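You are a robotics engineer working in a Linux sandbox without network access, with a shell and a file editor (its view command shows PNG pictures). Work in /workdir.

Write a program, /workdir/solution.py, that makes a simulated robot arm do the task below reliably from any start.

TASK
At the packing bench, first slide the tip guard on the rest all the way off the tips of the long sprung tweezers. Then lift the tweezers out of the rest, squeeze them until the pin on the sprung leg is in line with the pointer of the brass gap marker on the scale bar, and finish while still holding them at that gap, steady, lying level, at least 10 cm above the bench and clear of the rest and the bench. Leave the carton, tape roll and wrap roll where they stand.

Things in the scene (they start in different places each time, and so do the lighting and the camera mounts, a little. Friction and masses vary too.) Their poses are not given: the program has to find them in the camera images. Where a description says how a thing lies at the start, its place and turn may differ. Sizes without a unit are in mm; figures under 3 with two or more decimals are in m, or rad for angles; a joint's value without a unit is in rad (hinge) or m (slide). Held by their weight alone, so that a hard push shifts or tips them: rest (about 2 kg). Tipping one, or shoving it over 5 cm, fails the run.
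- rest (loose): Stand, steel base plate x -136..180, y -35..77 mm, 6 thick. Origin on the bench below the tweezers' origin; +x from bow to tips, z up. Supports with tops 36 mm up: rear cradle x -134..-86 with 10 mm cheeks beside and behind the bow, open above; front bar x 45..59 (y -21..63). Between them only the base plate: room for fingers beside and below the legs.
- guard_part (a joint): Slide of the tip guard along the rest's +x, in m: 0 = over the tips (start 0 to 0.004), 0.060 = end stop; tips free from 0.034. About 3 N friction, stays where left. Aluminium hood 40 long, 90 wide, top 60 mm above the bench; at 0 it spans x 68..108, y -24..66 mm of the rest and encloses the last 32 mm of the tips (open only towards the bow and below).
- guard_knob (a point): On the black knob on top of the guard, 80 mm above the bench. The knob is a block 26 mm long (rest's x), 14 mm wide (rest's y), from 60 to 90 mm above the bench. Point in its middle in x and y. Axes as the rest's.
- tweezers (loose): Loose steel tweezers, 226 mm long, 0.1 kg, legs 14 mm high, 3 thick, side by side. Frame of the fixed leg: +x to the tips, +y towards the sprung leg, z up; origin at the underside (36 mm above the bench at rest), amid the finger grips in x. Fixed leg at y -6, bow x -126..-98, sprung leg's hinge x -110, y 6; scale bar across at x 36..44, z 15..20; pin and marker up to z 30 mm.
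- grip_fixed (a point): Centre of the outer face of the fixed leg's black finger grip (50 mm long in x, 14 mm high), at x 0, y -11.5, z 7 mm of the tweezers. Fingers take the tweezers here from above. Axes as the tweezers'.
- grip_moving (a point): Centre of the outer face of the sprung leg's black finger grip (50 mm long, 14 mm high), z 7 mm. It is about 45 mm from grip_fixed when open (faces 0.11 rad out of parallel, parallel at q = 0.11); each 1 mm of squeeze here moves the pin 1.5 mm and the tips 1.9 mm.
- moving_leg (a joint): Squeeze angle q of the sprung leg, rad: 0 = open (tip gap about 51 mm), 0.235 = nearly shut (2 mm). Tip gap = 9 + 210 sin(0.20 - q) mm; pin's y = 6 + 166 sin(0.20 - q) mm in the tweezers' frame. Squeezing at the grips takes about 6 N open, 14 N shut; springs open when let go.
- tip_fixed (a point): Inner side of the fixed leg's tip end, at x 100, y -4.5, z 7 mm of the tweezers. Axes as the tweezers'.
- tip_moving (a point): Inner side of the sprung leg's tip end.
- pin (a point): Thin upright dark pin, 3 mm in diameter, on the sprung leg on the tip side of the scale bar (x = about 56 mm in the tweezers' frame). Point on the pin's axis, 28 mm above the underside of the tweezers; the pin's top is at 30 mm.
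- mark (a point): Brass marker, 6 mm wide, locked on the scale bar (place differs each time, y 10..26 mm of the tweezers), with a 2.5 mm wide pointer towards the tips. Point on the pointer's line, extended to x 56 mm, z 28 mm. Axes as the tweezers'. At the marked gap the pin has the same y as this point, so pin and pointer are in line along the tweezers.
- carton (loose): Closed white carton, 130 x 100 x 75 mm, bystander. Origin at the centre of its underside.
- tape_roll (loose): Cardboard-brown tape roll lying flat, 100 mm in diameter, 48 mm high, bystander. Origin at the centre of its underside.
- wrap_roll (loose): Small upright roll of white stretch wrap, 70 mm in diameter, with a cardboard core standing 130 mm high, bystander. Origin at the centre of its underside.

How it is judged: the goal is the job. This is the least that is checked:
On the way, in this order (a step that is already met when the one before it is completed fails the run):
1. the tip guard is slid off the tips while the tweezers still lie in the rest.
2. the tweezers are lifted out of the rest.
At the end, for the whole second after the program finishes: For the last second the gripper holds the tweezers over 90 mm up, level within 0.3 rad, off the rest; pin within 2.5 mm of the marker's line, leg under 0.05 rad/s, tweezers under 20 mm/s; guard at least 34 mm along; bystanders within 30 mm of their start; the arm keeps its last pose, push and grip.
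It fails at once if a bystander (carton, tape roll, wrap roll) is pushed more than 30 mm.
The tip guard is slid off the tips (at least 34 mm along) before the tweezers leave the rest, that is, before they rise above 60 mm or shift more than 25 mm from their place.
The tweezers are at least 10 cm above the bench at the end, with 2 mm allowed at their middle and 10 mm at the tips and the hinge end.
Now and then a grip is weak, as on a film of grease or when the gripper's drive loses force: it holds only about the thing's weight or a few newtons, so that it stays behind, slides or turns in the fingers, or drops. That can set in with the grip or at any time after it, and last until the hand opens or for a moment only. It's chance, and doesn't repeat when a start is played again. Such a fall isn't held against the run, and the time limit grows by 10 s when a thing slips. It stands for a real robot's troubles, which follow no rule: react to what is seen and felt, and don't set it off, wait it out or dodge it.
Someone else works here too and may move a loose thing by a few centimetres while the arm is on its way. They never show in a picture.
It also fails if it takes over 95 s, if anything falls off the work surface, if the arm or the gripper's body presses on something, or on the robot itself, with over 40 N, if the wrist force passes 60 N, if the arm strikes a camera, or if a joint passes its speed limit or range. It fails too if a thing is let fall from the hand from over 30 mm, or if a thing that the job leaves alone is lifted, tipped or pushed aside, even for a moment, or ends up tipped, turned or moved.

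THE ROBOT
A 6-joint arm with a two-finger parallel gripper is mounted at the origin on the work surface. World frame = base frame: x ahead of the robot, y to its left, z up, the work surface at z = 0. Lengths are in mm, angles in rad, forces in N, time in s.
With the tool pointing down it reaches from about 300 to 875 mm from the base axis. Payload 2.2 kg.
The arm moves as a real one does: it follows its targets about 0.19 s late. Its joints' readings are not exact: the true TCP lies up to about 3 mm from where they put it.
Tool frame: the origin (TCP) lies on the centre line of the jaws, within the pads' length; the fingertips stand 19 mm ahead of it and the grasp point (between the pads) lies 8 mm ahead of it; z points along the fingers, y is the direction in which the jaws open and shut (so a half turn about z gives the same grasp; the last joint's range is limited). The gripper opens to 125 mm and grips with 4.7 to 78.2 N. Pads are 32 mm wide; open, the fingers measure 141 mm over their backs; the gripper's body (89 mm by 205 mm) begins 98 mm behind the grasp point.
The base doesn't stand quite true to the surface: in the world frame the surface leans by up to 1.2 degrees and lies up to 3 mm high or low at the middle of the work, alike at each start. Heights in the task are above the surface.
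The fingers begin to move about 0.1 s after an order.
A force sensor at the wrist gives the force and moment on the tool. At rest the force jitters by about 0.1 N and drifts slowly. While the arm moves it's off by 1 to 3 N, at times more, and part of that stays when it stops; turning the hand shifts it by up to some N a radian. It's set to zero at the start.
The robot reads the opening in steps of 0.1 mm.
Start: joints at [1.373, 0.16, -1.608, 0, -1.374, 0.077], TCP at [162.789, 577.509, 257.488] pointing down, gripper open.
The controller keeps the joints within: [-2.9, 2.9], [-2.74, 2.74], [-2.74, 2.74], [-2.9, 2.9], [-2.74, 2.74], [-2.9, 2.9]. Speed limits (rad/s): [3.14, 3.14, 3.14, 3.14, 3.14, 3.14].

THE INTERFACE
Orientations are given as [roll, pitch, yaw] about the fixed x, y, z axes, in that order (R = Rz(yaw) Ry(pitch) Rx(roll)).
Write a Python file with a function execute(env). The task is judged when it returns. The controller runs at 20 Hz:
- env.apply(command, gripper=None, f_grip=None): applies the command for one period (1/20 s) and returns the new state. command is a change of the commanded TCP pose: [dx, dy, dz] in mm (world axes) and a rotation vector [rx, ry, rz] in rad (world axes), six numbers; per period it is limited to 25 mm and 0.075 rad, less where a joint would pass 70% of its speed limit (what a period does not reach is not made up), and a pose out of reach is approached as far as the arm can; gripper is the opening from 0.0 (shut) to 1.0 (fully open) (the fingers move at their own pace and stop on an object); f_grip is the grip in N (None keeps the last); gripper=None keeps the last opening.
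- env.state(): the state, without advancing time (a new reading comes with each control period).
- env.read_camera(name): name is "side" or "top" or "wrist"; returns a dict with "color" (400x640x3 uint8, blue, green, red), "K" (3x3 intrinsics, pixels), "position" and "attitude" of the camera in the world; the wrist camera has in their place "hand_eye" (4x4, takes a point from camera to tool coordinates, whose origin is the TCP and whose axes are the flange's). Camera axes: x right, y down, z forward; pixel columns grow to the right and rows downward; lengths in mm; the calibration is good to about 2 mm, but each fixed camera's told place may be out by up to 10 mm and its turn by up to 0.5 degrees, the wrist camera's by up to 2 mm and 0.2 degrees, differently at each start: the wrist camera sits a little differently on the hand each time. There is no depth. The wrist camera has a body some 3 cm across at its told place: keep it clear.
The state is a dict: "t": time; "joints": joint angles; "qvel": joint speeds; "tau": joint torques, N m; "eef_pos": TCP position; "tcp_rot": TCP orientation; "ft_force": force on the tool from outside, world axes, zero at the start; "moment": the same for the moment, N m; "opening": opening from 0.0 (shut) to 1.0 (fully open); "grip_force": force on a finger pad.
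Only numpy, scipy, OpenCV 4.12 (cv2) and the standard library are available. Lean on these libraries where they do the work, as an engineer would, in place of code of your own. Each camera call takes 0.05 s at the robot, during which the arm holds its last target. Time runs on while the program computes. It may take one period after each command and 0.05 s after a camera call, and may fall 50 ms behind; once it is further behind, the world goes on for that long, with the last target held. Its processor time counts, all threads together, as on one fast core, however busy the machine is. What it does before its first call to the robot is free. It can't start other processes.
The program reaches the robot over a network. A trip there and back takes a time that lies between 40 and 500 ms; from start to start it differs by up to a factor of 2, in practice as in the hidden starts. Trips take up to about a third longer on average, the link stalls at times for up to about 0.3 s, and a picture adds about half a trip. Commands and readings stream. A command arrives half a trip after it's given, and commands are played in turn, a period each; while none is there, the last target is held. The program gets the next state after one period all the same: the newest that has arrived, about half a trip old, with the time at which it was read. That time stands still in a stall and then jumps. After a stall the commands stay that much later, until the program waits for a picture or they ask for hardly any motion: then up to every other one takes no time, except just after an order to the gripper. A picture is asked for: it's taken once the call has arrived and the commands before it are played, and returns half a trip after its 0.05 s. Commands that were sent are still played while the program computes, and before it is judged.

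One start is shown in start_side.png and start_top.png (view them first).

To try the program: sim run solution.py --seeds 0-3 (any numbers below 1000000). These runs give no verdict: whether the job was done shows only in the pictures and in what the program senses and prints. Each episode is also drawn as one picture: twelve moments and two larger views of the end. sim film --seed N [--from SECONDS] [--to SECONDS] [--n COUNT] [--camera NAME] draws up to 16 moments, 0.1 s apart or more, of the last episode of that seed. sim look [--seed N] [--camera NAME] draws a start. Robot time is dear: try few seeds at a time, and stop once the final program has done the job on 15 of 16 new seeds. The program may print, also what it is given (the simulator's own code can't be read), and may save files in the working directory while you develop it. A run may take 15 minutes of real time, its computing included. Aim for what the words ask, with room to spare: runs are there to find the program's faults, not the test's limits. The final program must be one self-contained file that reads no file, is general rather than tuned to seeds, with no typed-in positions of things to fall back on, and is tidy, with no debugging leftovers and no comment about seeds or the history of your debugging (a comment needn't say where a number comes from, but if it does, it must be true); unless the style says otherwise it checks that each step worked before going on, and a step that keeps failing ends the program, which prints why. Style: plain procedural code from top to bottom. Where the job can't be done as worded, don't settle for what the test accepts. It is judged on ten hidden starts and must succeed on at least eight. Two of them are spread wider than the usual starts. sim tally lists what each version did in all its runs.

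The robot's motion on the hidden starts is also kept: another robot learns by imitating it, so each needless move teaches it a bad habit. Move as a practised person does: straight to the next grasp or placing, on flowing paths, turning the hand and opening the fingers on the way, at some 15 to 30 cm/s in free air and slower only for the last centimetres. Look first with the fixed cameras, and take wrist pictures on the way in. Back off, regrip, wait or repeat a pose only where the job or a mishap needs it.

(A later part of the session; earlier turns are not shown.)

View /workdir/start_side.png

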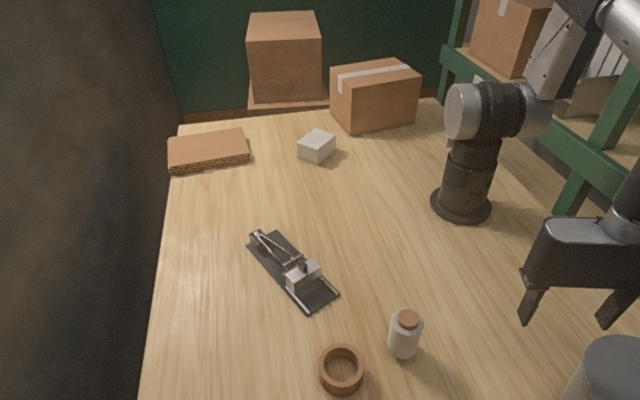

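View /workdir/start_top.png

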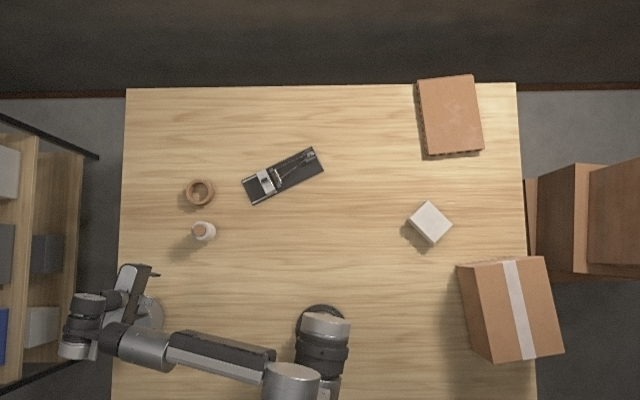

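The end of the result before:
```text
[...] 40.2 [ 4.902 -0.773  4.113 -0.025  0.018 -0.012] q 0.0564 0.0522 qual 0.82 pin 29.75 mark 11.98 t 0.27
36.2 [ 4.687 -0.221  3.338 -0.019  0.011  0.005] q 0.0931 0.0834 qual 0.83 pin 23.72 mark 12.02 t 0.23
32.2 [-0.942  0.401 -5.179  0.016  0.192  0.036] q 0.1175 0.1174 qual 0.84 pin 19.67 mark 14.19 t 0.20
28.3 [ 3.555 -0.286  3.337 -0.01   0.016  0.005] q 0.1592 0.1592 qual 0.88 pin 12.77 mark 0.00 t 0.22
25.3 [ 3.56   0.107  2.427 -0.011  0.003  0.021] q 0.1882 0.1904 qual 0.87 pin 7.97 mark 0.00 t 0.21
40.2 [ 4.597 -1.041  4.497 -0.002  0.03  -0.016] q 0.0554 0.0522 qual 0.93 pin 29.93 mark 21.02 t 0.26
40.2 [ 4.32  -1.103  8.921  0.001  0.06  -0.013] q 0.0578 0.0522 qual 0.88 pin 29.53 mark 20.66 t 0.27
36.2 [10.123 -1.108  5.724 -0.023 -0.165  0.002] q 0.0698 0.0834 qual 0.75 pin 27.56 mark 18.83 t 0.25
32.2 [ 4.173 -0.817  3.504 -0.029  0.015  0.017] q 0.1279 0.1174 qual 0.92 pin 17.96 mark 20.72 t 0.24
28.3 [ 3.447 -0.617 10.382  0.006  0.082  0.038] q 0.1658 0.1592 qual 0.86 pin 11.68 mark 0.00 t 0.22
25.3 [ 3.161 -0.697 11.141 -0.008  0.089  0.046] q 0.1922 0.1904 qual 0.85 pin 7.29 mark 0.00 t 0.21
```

```bash
cd /workdir; python3 - <<'E'
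s=open('solution.py').read()
s=s.replace('''OPEN_ANGLE, PARALLEL_Q, OPEN_GRIP_GAP, PIN_RADIUS = 0.20, 0.11, 45.0, 166.0
''','''OPEN_ANGLE, PIN_RADIUS = 0.20, 166.0
OPEN_GAP, GAP_PER_RAD = 46.4, 112.0
''').replace("STROKE, PAD_WIDTH, FINGERTIP = 125.0, 32.0, 19.0","STROKE, FINGERTIP = 125.0, 19.0")
a=s.index('def gap_for_q');b=s.index('# ---------------------------------------------------------------- pictures')
s=s[:a]+'''def gap_for_q(q):
    return OPEN_GAP - GAP_PER_RAD * q


def q_for_gap(gap):
    return (OPEN_GAP - gap) / GAP_PER_RAD


'''+s[b:]
s=s.replace('''def see_mark(view, tweezers):''','''def see_mark(view, tweezers, low, high):''').replace("np.arange(MARK_RANGE[0] - 8, MARK_RANGE[1] + 8, 0.2)","np.arange(low - 6, high + 6, 0.2)")
s=s.replace("        mark = see_mark(view, tweezers)\n","        mark = see_mark(view, tweezers, *MARK_RANGE)\n").replace("see_mark(view, tweezers)","see_mark(view, tweezers, mark, mark)")
s=s.replace('''        guesses = [expected @ pose(rpy=(0, pitch, 0)) for pitch in np.linspace(-0.3, 0.3, 5)]
        tweezers, q, quality = see_tweezers(view, guesses, q_for_gap(gap), 14, 0.1, (5, 5, 4, 0.01, 0.15, 0.05, 0.01))''','''        tweezers, q, quality = see_tweezers(view, [expected], q_for_gap(gap), 14, 0.1, (5, 5, 3, 0.01, 0.15, 0.05, 0.01))''')
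open('solution.py','w').write(s)
E
cat > expA.py <<'E'

def P(T): return np.r_[T[:3,3],Rotation.from_matrix(T[:3,:3]).as_euler('xyz')].round(3)
def execute(env):
    np.set_printoptions(precision=3,suppress=True,linewidth=170)
    arm = {"env": env, "target": pose(START_POSITION, (np.pi, 0, START_YAW))}
    rest = find_rest(env)
    rest,s=approach_guard(arm,rest); print('rest',P(rest),s)
    seat, mark = open_guard(arm, rest); print('seat',P(seat),mark)
    # touch the plate beside the legs
    glide(arm,hand_at(seat,(-50,55,60)),100,gap=0); glide(arm,hand_at(seat,(-50,55,-30+19+8)),80); pause(arm,.8)
    f0=env.state()['ft_force'][2]
    for k in range(150):
        st=send(arm,arm['target']@pose((0,0,.1)))
        if st['ft_force'][2]-f0>2: break
    print('touch: bench z',st['eef_pos'][2]-25,st['ft_force'])
    glide(arm,hand_at(seat,(-50,55,70)),100); glide(arm,hand_at(seat,(0,8,70)),100,gap=APPROACH_GAP)
    up=pose((0,0,86))@grip_on(seat,40,6)
    for pitch in (0.15,-0.25):
        t=seat@pose((0,0,7),(0,pitch,0))@pose((0,0,-7))
        print(take_tweezers(arm,t,6))
        glide(arm,pose((0,0,50))@arm['target'],150); glide(arm,up,150)
        print(pitch,squeeze_to_mark(arm,mark,6))
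        put_back(arm,seat,6)
        seat2=find_tweezers_again(arm,seat); seat=levelled(seat2)
    take_tweezers(arm,seat,6); glide(arm,up,150); print(squeeze_to_mark(arm,mark,6))
    move_fingers(arm,APPROACH_GAP,30,60)
    pause(arm,.5)
    t=find_tweezers_again(arm,seat)
E
cat solution.py expA.py harness.py > dev.py; sim run dev.py --seeds 4; python3 sh2.py -1
```

View /workdir/m.png

```text
seed 4: stopped at 47.34 s: the program stopped with an error, or used up its computing time (47.34 s, 1.97 s of it while the program computed)
  peaks (forces smoothed over 0.04 s; joint_speed as a share of its limit): {'wrist_N': 12.32, 'joint_speed': 0.19}
  printed:
    Traceback (most recent call last):
      File "/workdir/dev.py", line 606, in execute
        try: _execute(e)
             ~~~~~~~~^^^
      File "/workdir/dev.py", line 588, in execute
        seat2=find_tweezers_again(arm,seat); seat=levelled(seat2)
      File "/workdir/dev.py", line 531, in find_tweezers_again
        raise StepFailed("the tweezers are not found again")
    program.StepFailed: the tweezers are not found again
    rest [579.51   81.352  -7.236   0.      0.      1.213] 3.8452947228395162
    seat [578.874  81.762  31.108   0.      0.      1.206] 18.628980094027657
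    touch: bench z -2.200856015492054 [-0.123  0.515  1.901]
    True
      hand [-0.  -0.5  1.1] [-0.003 -0.178 -0.029] 0.1176 0.1238 0.81 18.628980094027657 17.96833445322405 19.658233957896485
    0.15 the tweezers slipped in the fingers
      again [-0.7 -4.7  0. ] [ 0.001 -0.002 -0.076] 0.9484978540772532
    True
      hand [-3.1 -0.  -0.1] [-0.007  0.178 -0.014] 0.1184 0.1238 0.85 18.628980094027657 19.80010264443635 19.532821256188402
    -0.25 the tweezers slipped in the fingers
      again [ 10.7  11.6 -18.5] [0.093 0.194 0.024] 0.49356223175965663
      again [10.2  8.  26.2] [-0.102  0.411  0.016] 0.5398230088495575
      again [16.9 11.5 -5.2] [ 0.177 -0.297  0.018] 0.575107296137339
      again [10.4  9.7 22.3] [-0.017  0.414  0.017] 0.5265486725663717
    d/r_1799214156269.pkl
seed 4 drawn, picture: /workdir/pics/film_6_4.png
1 run
```

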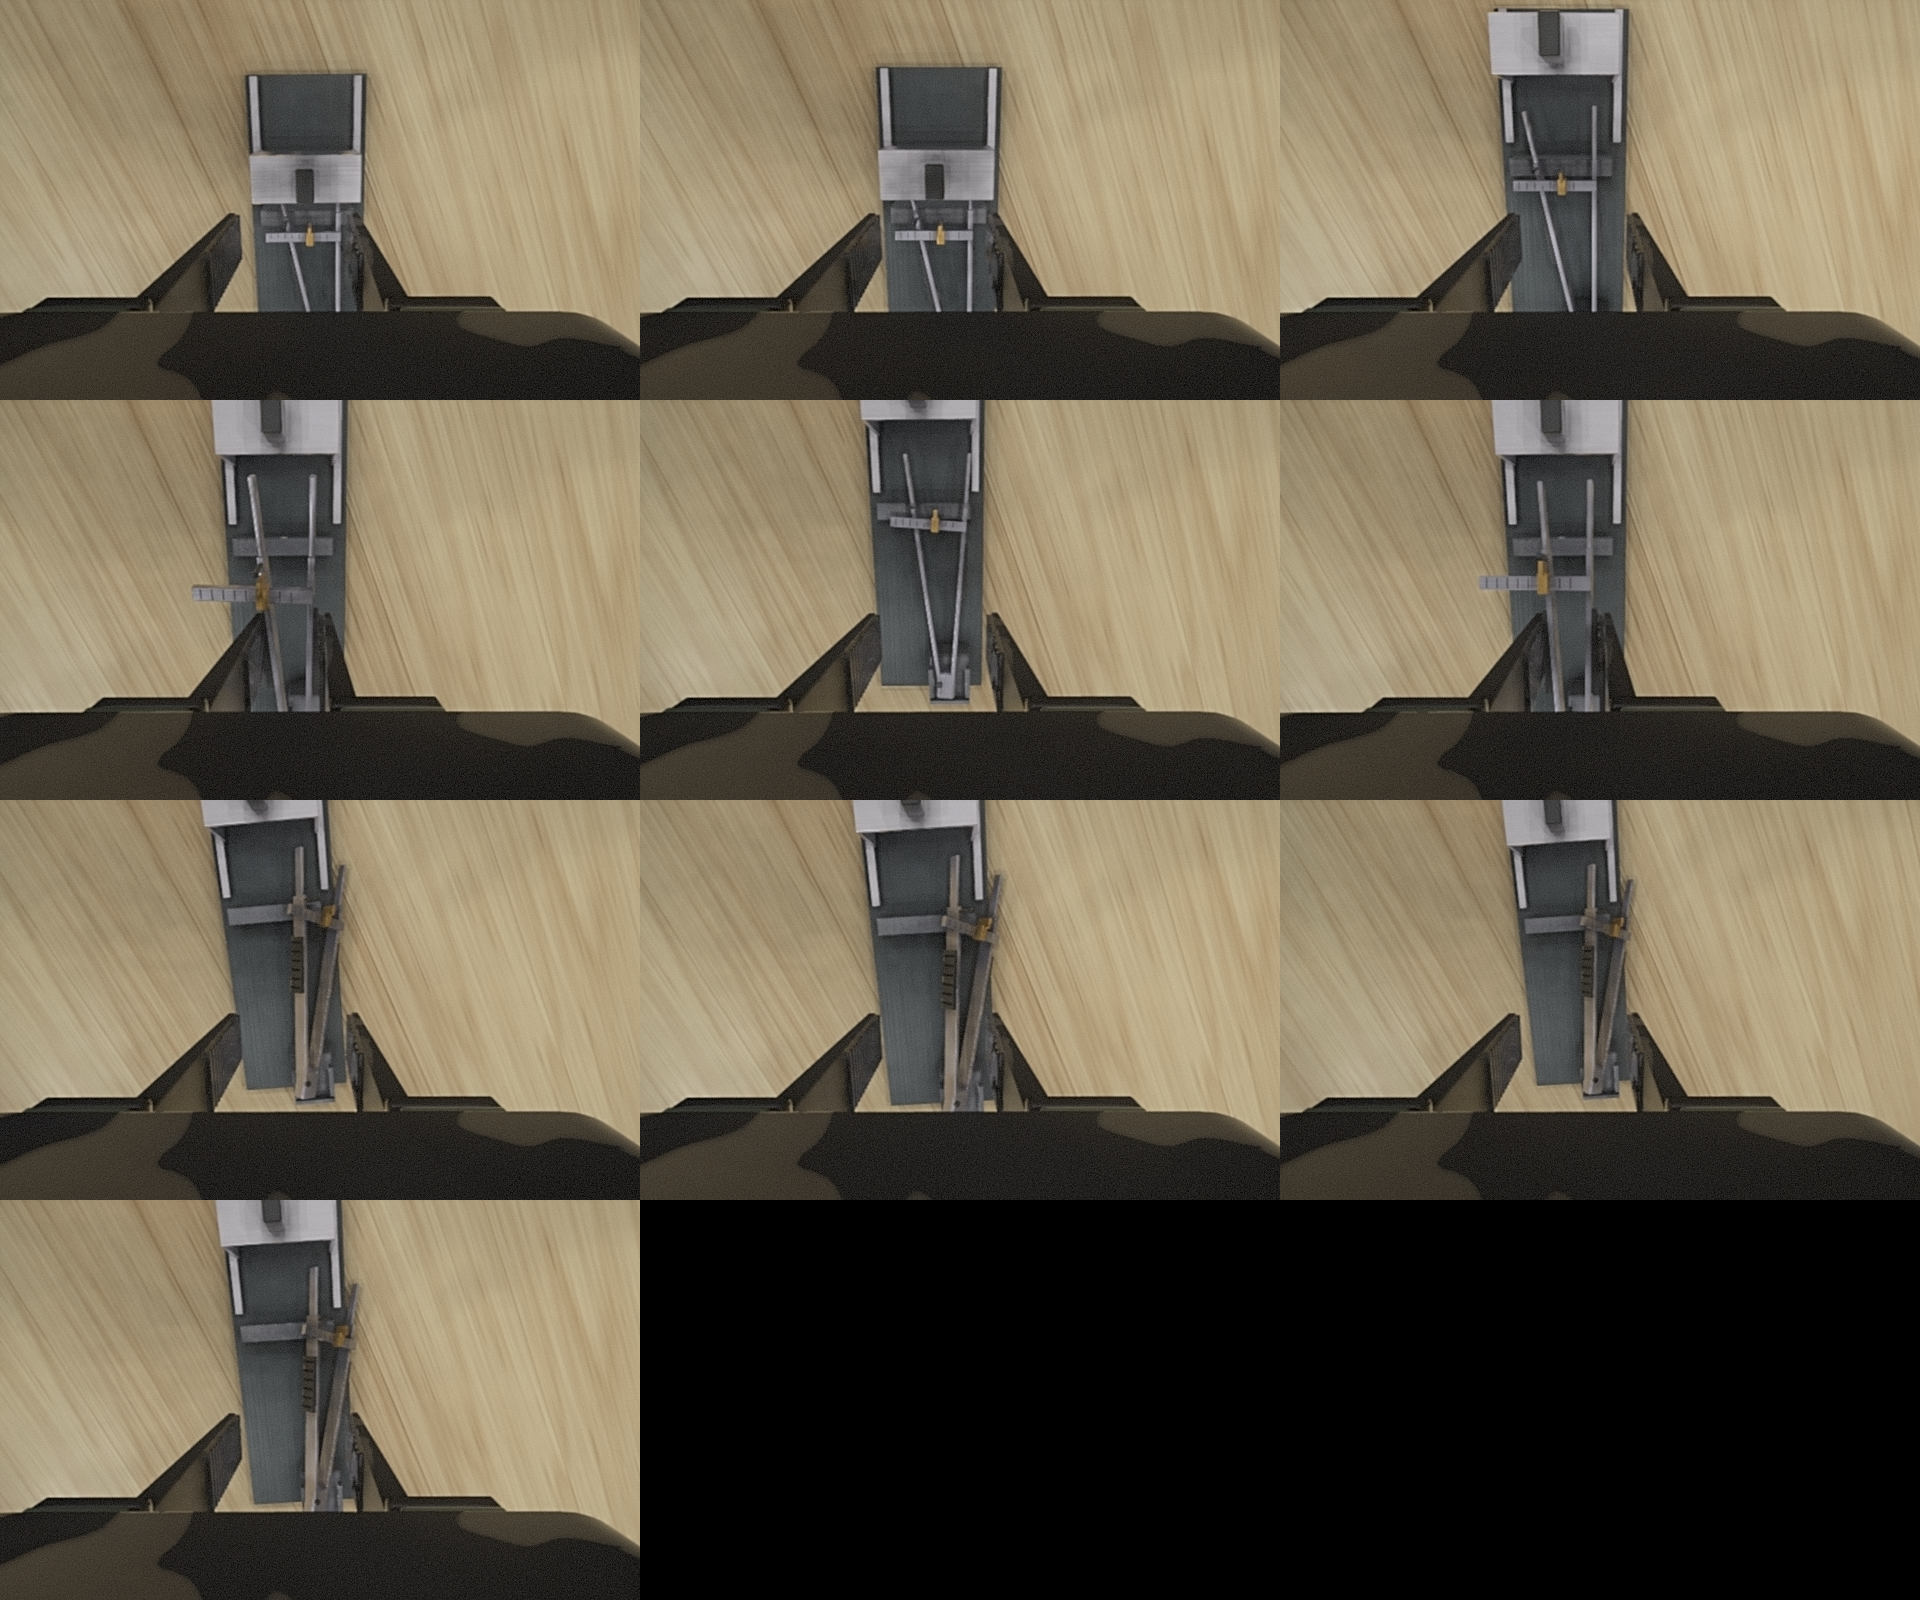

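```bash
cd /workdir; python3 - <<'E'
s=open('solution.py').read()
s=s.replace('''    (x0, x1), (y0, y1), z = PLATE_X, PLATE_Y, PLATE_TOP
    rear,''','''    inset = np.array([0.5, -0.5])  # the bright bench bleeds over the dark plate's border
    (x0, x1), (y0, y1), z = PLATE_X + inset, PLATE_Y + inset, PLATE_TOP
    rear,''')
s=s.replace("HOLD_HEIGHT = 122.0","HOLD_HEIGHT = 118.0")
s=s.replace("    glide(arm, grip_on(seat, CARRY_GAP, depth), 90, gap=CARRY_GAP)","    glide(arm, grip_on(seat @ pose(rpy=(0, 0, 0.03)), OPEN_GAP, depth), 90, gap=CARRY_GAP)")
s=s.replace('''        distance, angle = separation(seen, rest)
''','''        distance, angle = separation(seen, rest)
        print("  rest", np.round(place(np.linalg.inv(rest), seen[:3, 3]), 1), round(angle, 3), round(slide, 1), round(quality, 2), seen[:3, 3].round(1))
''')
s=s.replace('''        if quality < GOOD_FIT:
            why = "the tweezers are not seen''','''        print("  seat", np.round(place(np.linalg.inv(rest), tweezers[:3, 3]), 1), round(yaw_of(tweezers) - yaw_of(rest), 3), round(quality, 2), guard_slide(view, tweezers @ pose((0, 0, -36))))
        if quality < GOOD_FIT:
            why = "the tweezers are not seen''')
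open('solution.py','w').write(s)
E
cat solution.py harness.py > dev.py; sim run dev.py --seeds 5-12
```

```text
seed 5: ran (14.57 s, 0.13 s of it while the program computed)
  peaks (forces smoothed over 0.04 s; joint_speed as a share of its limit): {'wrist_N': 9.09, 'joint_speed': 0.26}
  printed:
      rest [-0.9 -5.7 -6. ] 0.051 0.4 0.93 [511.2 143.8  -6. ]
      seat [-1.6 -0.1 38.4] -0.005 0.99 55.0
      hand [-1.6 -1.4  0.6] [-0.014 -0.023 -0.043] 0.0743 0.0776 0.88 26.264872467845404 26.265438201870428 26.815665278699665
    Holding the tweezers with the pin +0.6 mm from the pointer's line.
    d/r_1799214200401.pkl
seed 6: ran (14.93 s, 0.19 s of it while the program computed)
  peaks (forces smoothed over 0.04 s; joint_speed as a share of its limit): {'wrist_N': 7.79, 'joint_speed': 0.2}
  printed:
      rest [ 5.  -4.1 -1.1] 0.017 3.8 0.94 [528.1 -47.7  -1.1]
      seat [ 2.2  1.4 37.3] -0.004 0.97 50.0
      hand [-2.2 -0.4 -1.4] [0.013 0.001 0.033] 0.162 0.1643 0.9 11.924193881302015 12.36156772225865 12.313882845099677
    Holding the tweezers with the pin -0.0 mm from the pointer's line.
    d/r_1799214201135.pkl
seed 7: ran (14.57 s, 0.07 s of it while the program computed)
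  peaks (forces smoothed over 0.04 s; joint_speed as a share of its limit): {'wrist_N': 8.24, 'joint_speed': 0.21}
  printed:
      rest [-2.   2.9 -1.6] 0.0 4.8 0.84 [550.2 160.   -1.6]
      seat [-0.4  0.9 35.6] -0.003 0.97 53.0
      hand [-2.  -0.4  0.7] [-0.01   0.02  -0.005] 0.1284 0.1308 0.86 17.48500849056035 17.7630215901777 17.874721164555094
    Holding the tweezers with the pin +0.1 mm from the pointer's line.
    d/r_1799214200455.pkl
seed 8: ran (17.11 s, 0.36 s of it while the program computed)
  peaks (forces smoothed over 0.04 s; joint_speed as a share of its limit): {'wrist_N': 7.05, 'joint_speed': 0.28}
  printed:
      rest [10.6 -2.6 -2.9] 0.007 1.6 0.88 [503.2  51.   -2.9]
      seat [ 1.8  0.9 36.8] -0.006 0.98 52.0
      hand [-1.2  1.  -0.7] [ 0.005 -0.011  0.033] 0.1342 0.1298 0.85 17.63971153467451 17.814393976981147 16.90992489867957
      hand [-1.7  0.6  0.2] [0.001 0.005 0.009] 0.1238 0.1244 0.88 17.814393976981147 17.968821036299925 18.64017900267119
    Holding the tweezers with the pin +0.7 mm from the pointer's line.
    d/r_1799214203395.pkl
seed 9: ran (15.92 s, 0.12 s of it while the program computed)
  peaks (forces smoothed over 0.04 s; joint_speed as a share of its limit): {'wrist_N': 7.96, 'joint_speed': 0.29}
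  printed:
      rest [ 7.9  7.1 -2.7] 0.041 0.7 0.86 [624.3 -53.5  -2.7]
      seat [ 1.   1.  37.1] -0.005 0.96 53.0
      hand [-1.5 -1.6 -0.1] [-0.025 -0.001  0.006] 0.1305 0.1336 0.95 17.00836569599631 17.18671662020358 17.532824809243998
    Holding the tweezers with the pin +0.3 mm from the pointer's line.
    d/r_1799214216465.pkl
seed 10: ran (17.22 s, 0.23 s of it while the program computed)
  peaks (forces smoothed over 0.04 s; joint_speed as a share of its limit): {'wrist_N': 8.92, 'joint_speed': 0.2}
  printed:
      rest [-2.4 -5.6 -3.4] 0.016 3.6 0.92 [521.  -72.9  -3.4]
      seat [ 0.5  0.4 36.4] 0.003 0.96 52.0
      hand [-1.6  1.1  0.7] [0.004 0.024 0.018] 0.0891 0.0838 0.75 25.24528023947402 25.529902188302366 24.370665714618656
      hand [-1.6  1.1  1.3] [-0.006  0.032  0.019] 0.0843 0.0768 0.7 25.529902188302366 25.1374833434895 25.160247664370818
    Holding the tweezers with the pin +0.0 mm from the pointer's line.
    d/r_1799214217715.pkl
seed 11: ran (14.94 s, 0.11 s of it while the program computed)
  peaks (forces smoothed over 0.04 s; joint_speed as a share of its limit): {'wrist_N': 7.95, 'joint_speed': 0.23}
  printed:
      rest [  1.7 -17.2  -4. ] 0.017 4.7 0.96 [460.9  46.   -4. ]
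      seat [-1.6  1.1 37.4] -0.005 0.94 54.0
      hand [-1.8 -0.6 -1.2] [-0.     0.003  0.006] 0.1139 0.1138 0.96 20.285392900144686 20.075478388410655 20.279310709425374
    Holding the tweezers with the pin +0.2 mm from the pointer's line.
    d/r_1799214216276.pkl
seed 12: ran (14.09 s, 0.11 s of it while the program computed)
  peaks (forces smoothed over 0.04 s; joint_speed as a share of its limit): {'wrist_N': 9.81, 'joint_speed': 0.16}
  printed:
      rest [-7.7 -3.5 -2.9] 0.009 3.8 0.99 [559.7 156.8  -2.9]
      seat [-0.8  0.1 37.7] -0.003 0.97 54.0
      hand [-1.  -0.5  1.9] [ 0.005 -0.034 -0.031] 0.0913 0.0935 0.78 23.652642409967857 23.753933687772204 24.005010263373016
    Holding the tweezers with the pin +0.3 mm from the pointer's line.
    d/r_1799214218005.pkl
seed 5 drawn, picture: /workdir/pics/film_14_5.png
seed 6 drawn, picture: /workdir/pics/film_14_6.png
seed 7 drawn, picture: /workdir/pics/film_14_7.png
seed 8 drawn, picture: /workdir/pics/film_14_8.png
seed 9 drawn, picture: /workdir/pics/film_14_9.png
seed 10 drawn, picture: /workdir/pics/film_14_10.png
seed 11 drawn, picture: /workdir/pics/film_14_11.png
seed 12 drawn, picture: /workdir/pics/film_14_12.png
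8 run
```

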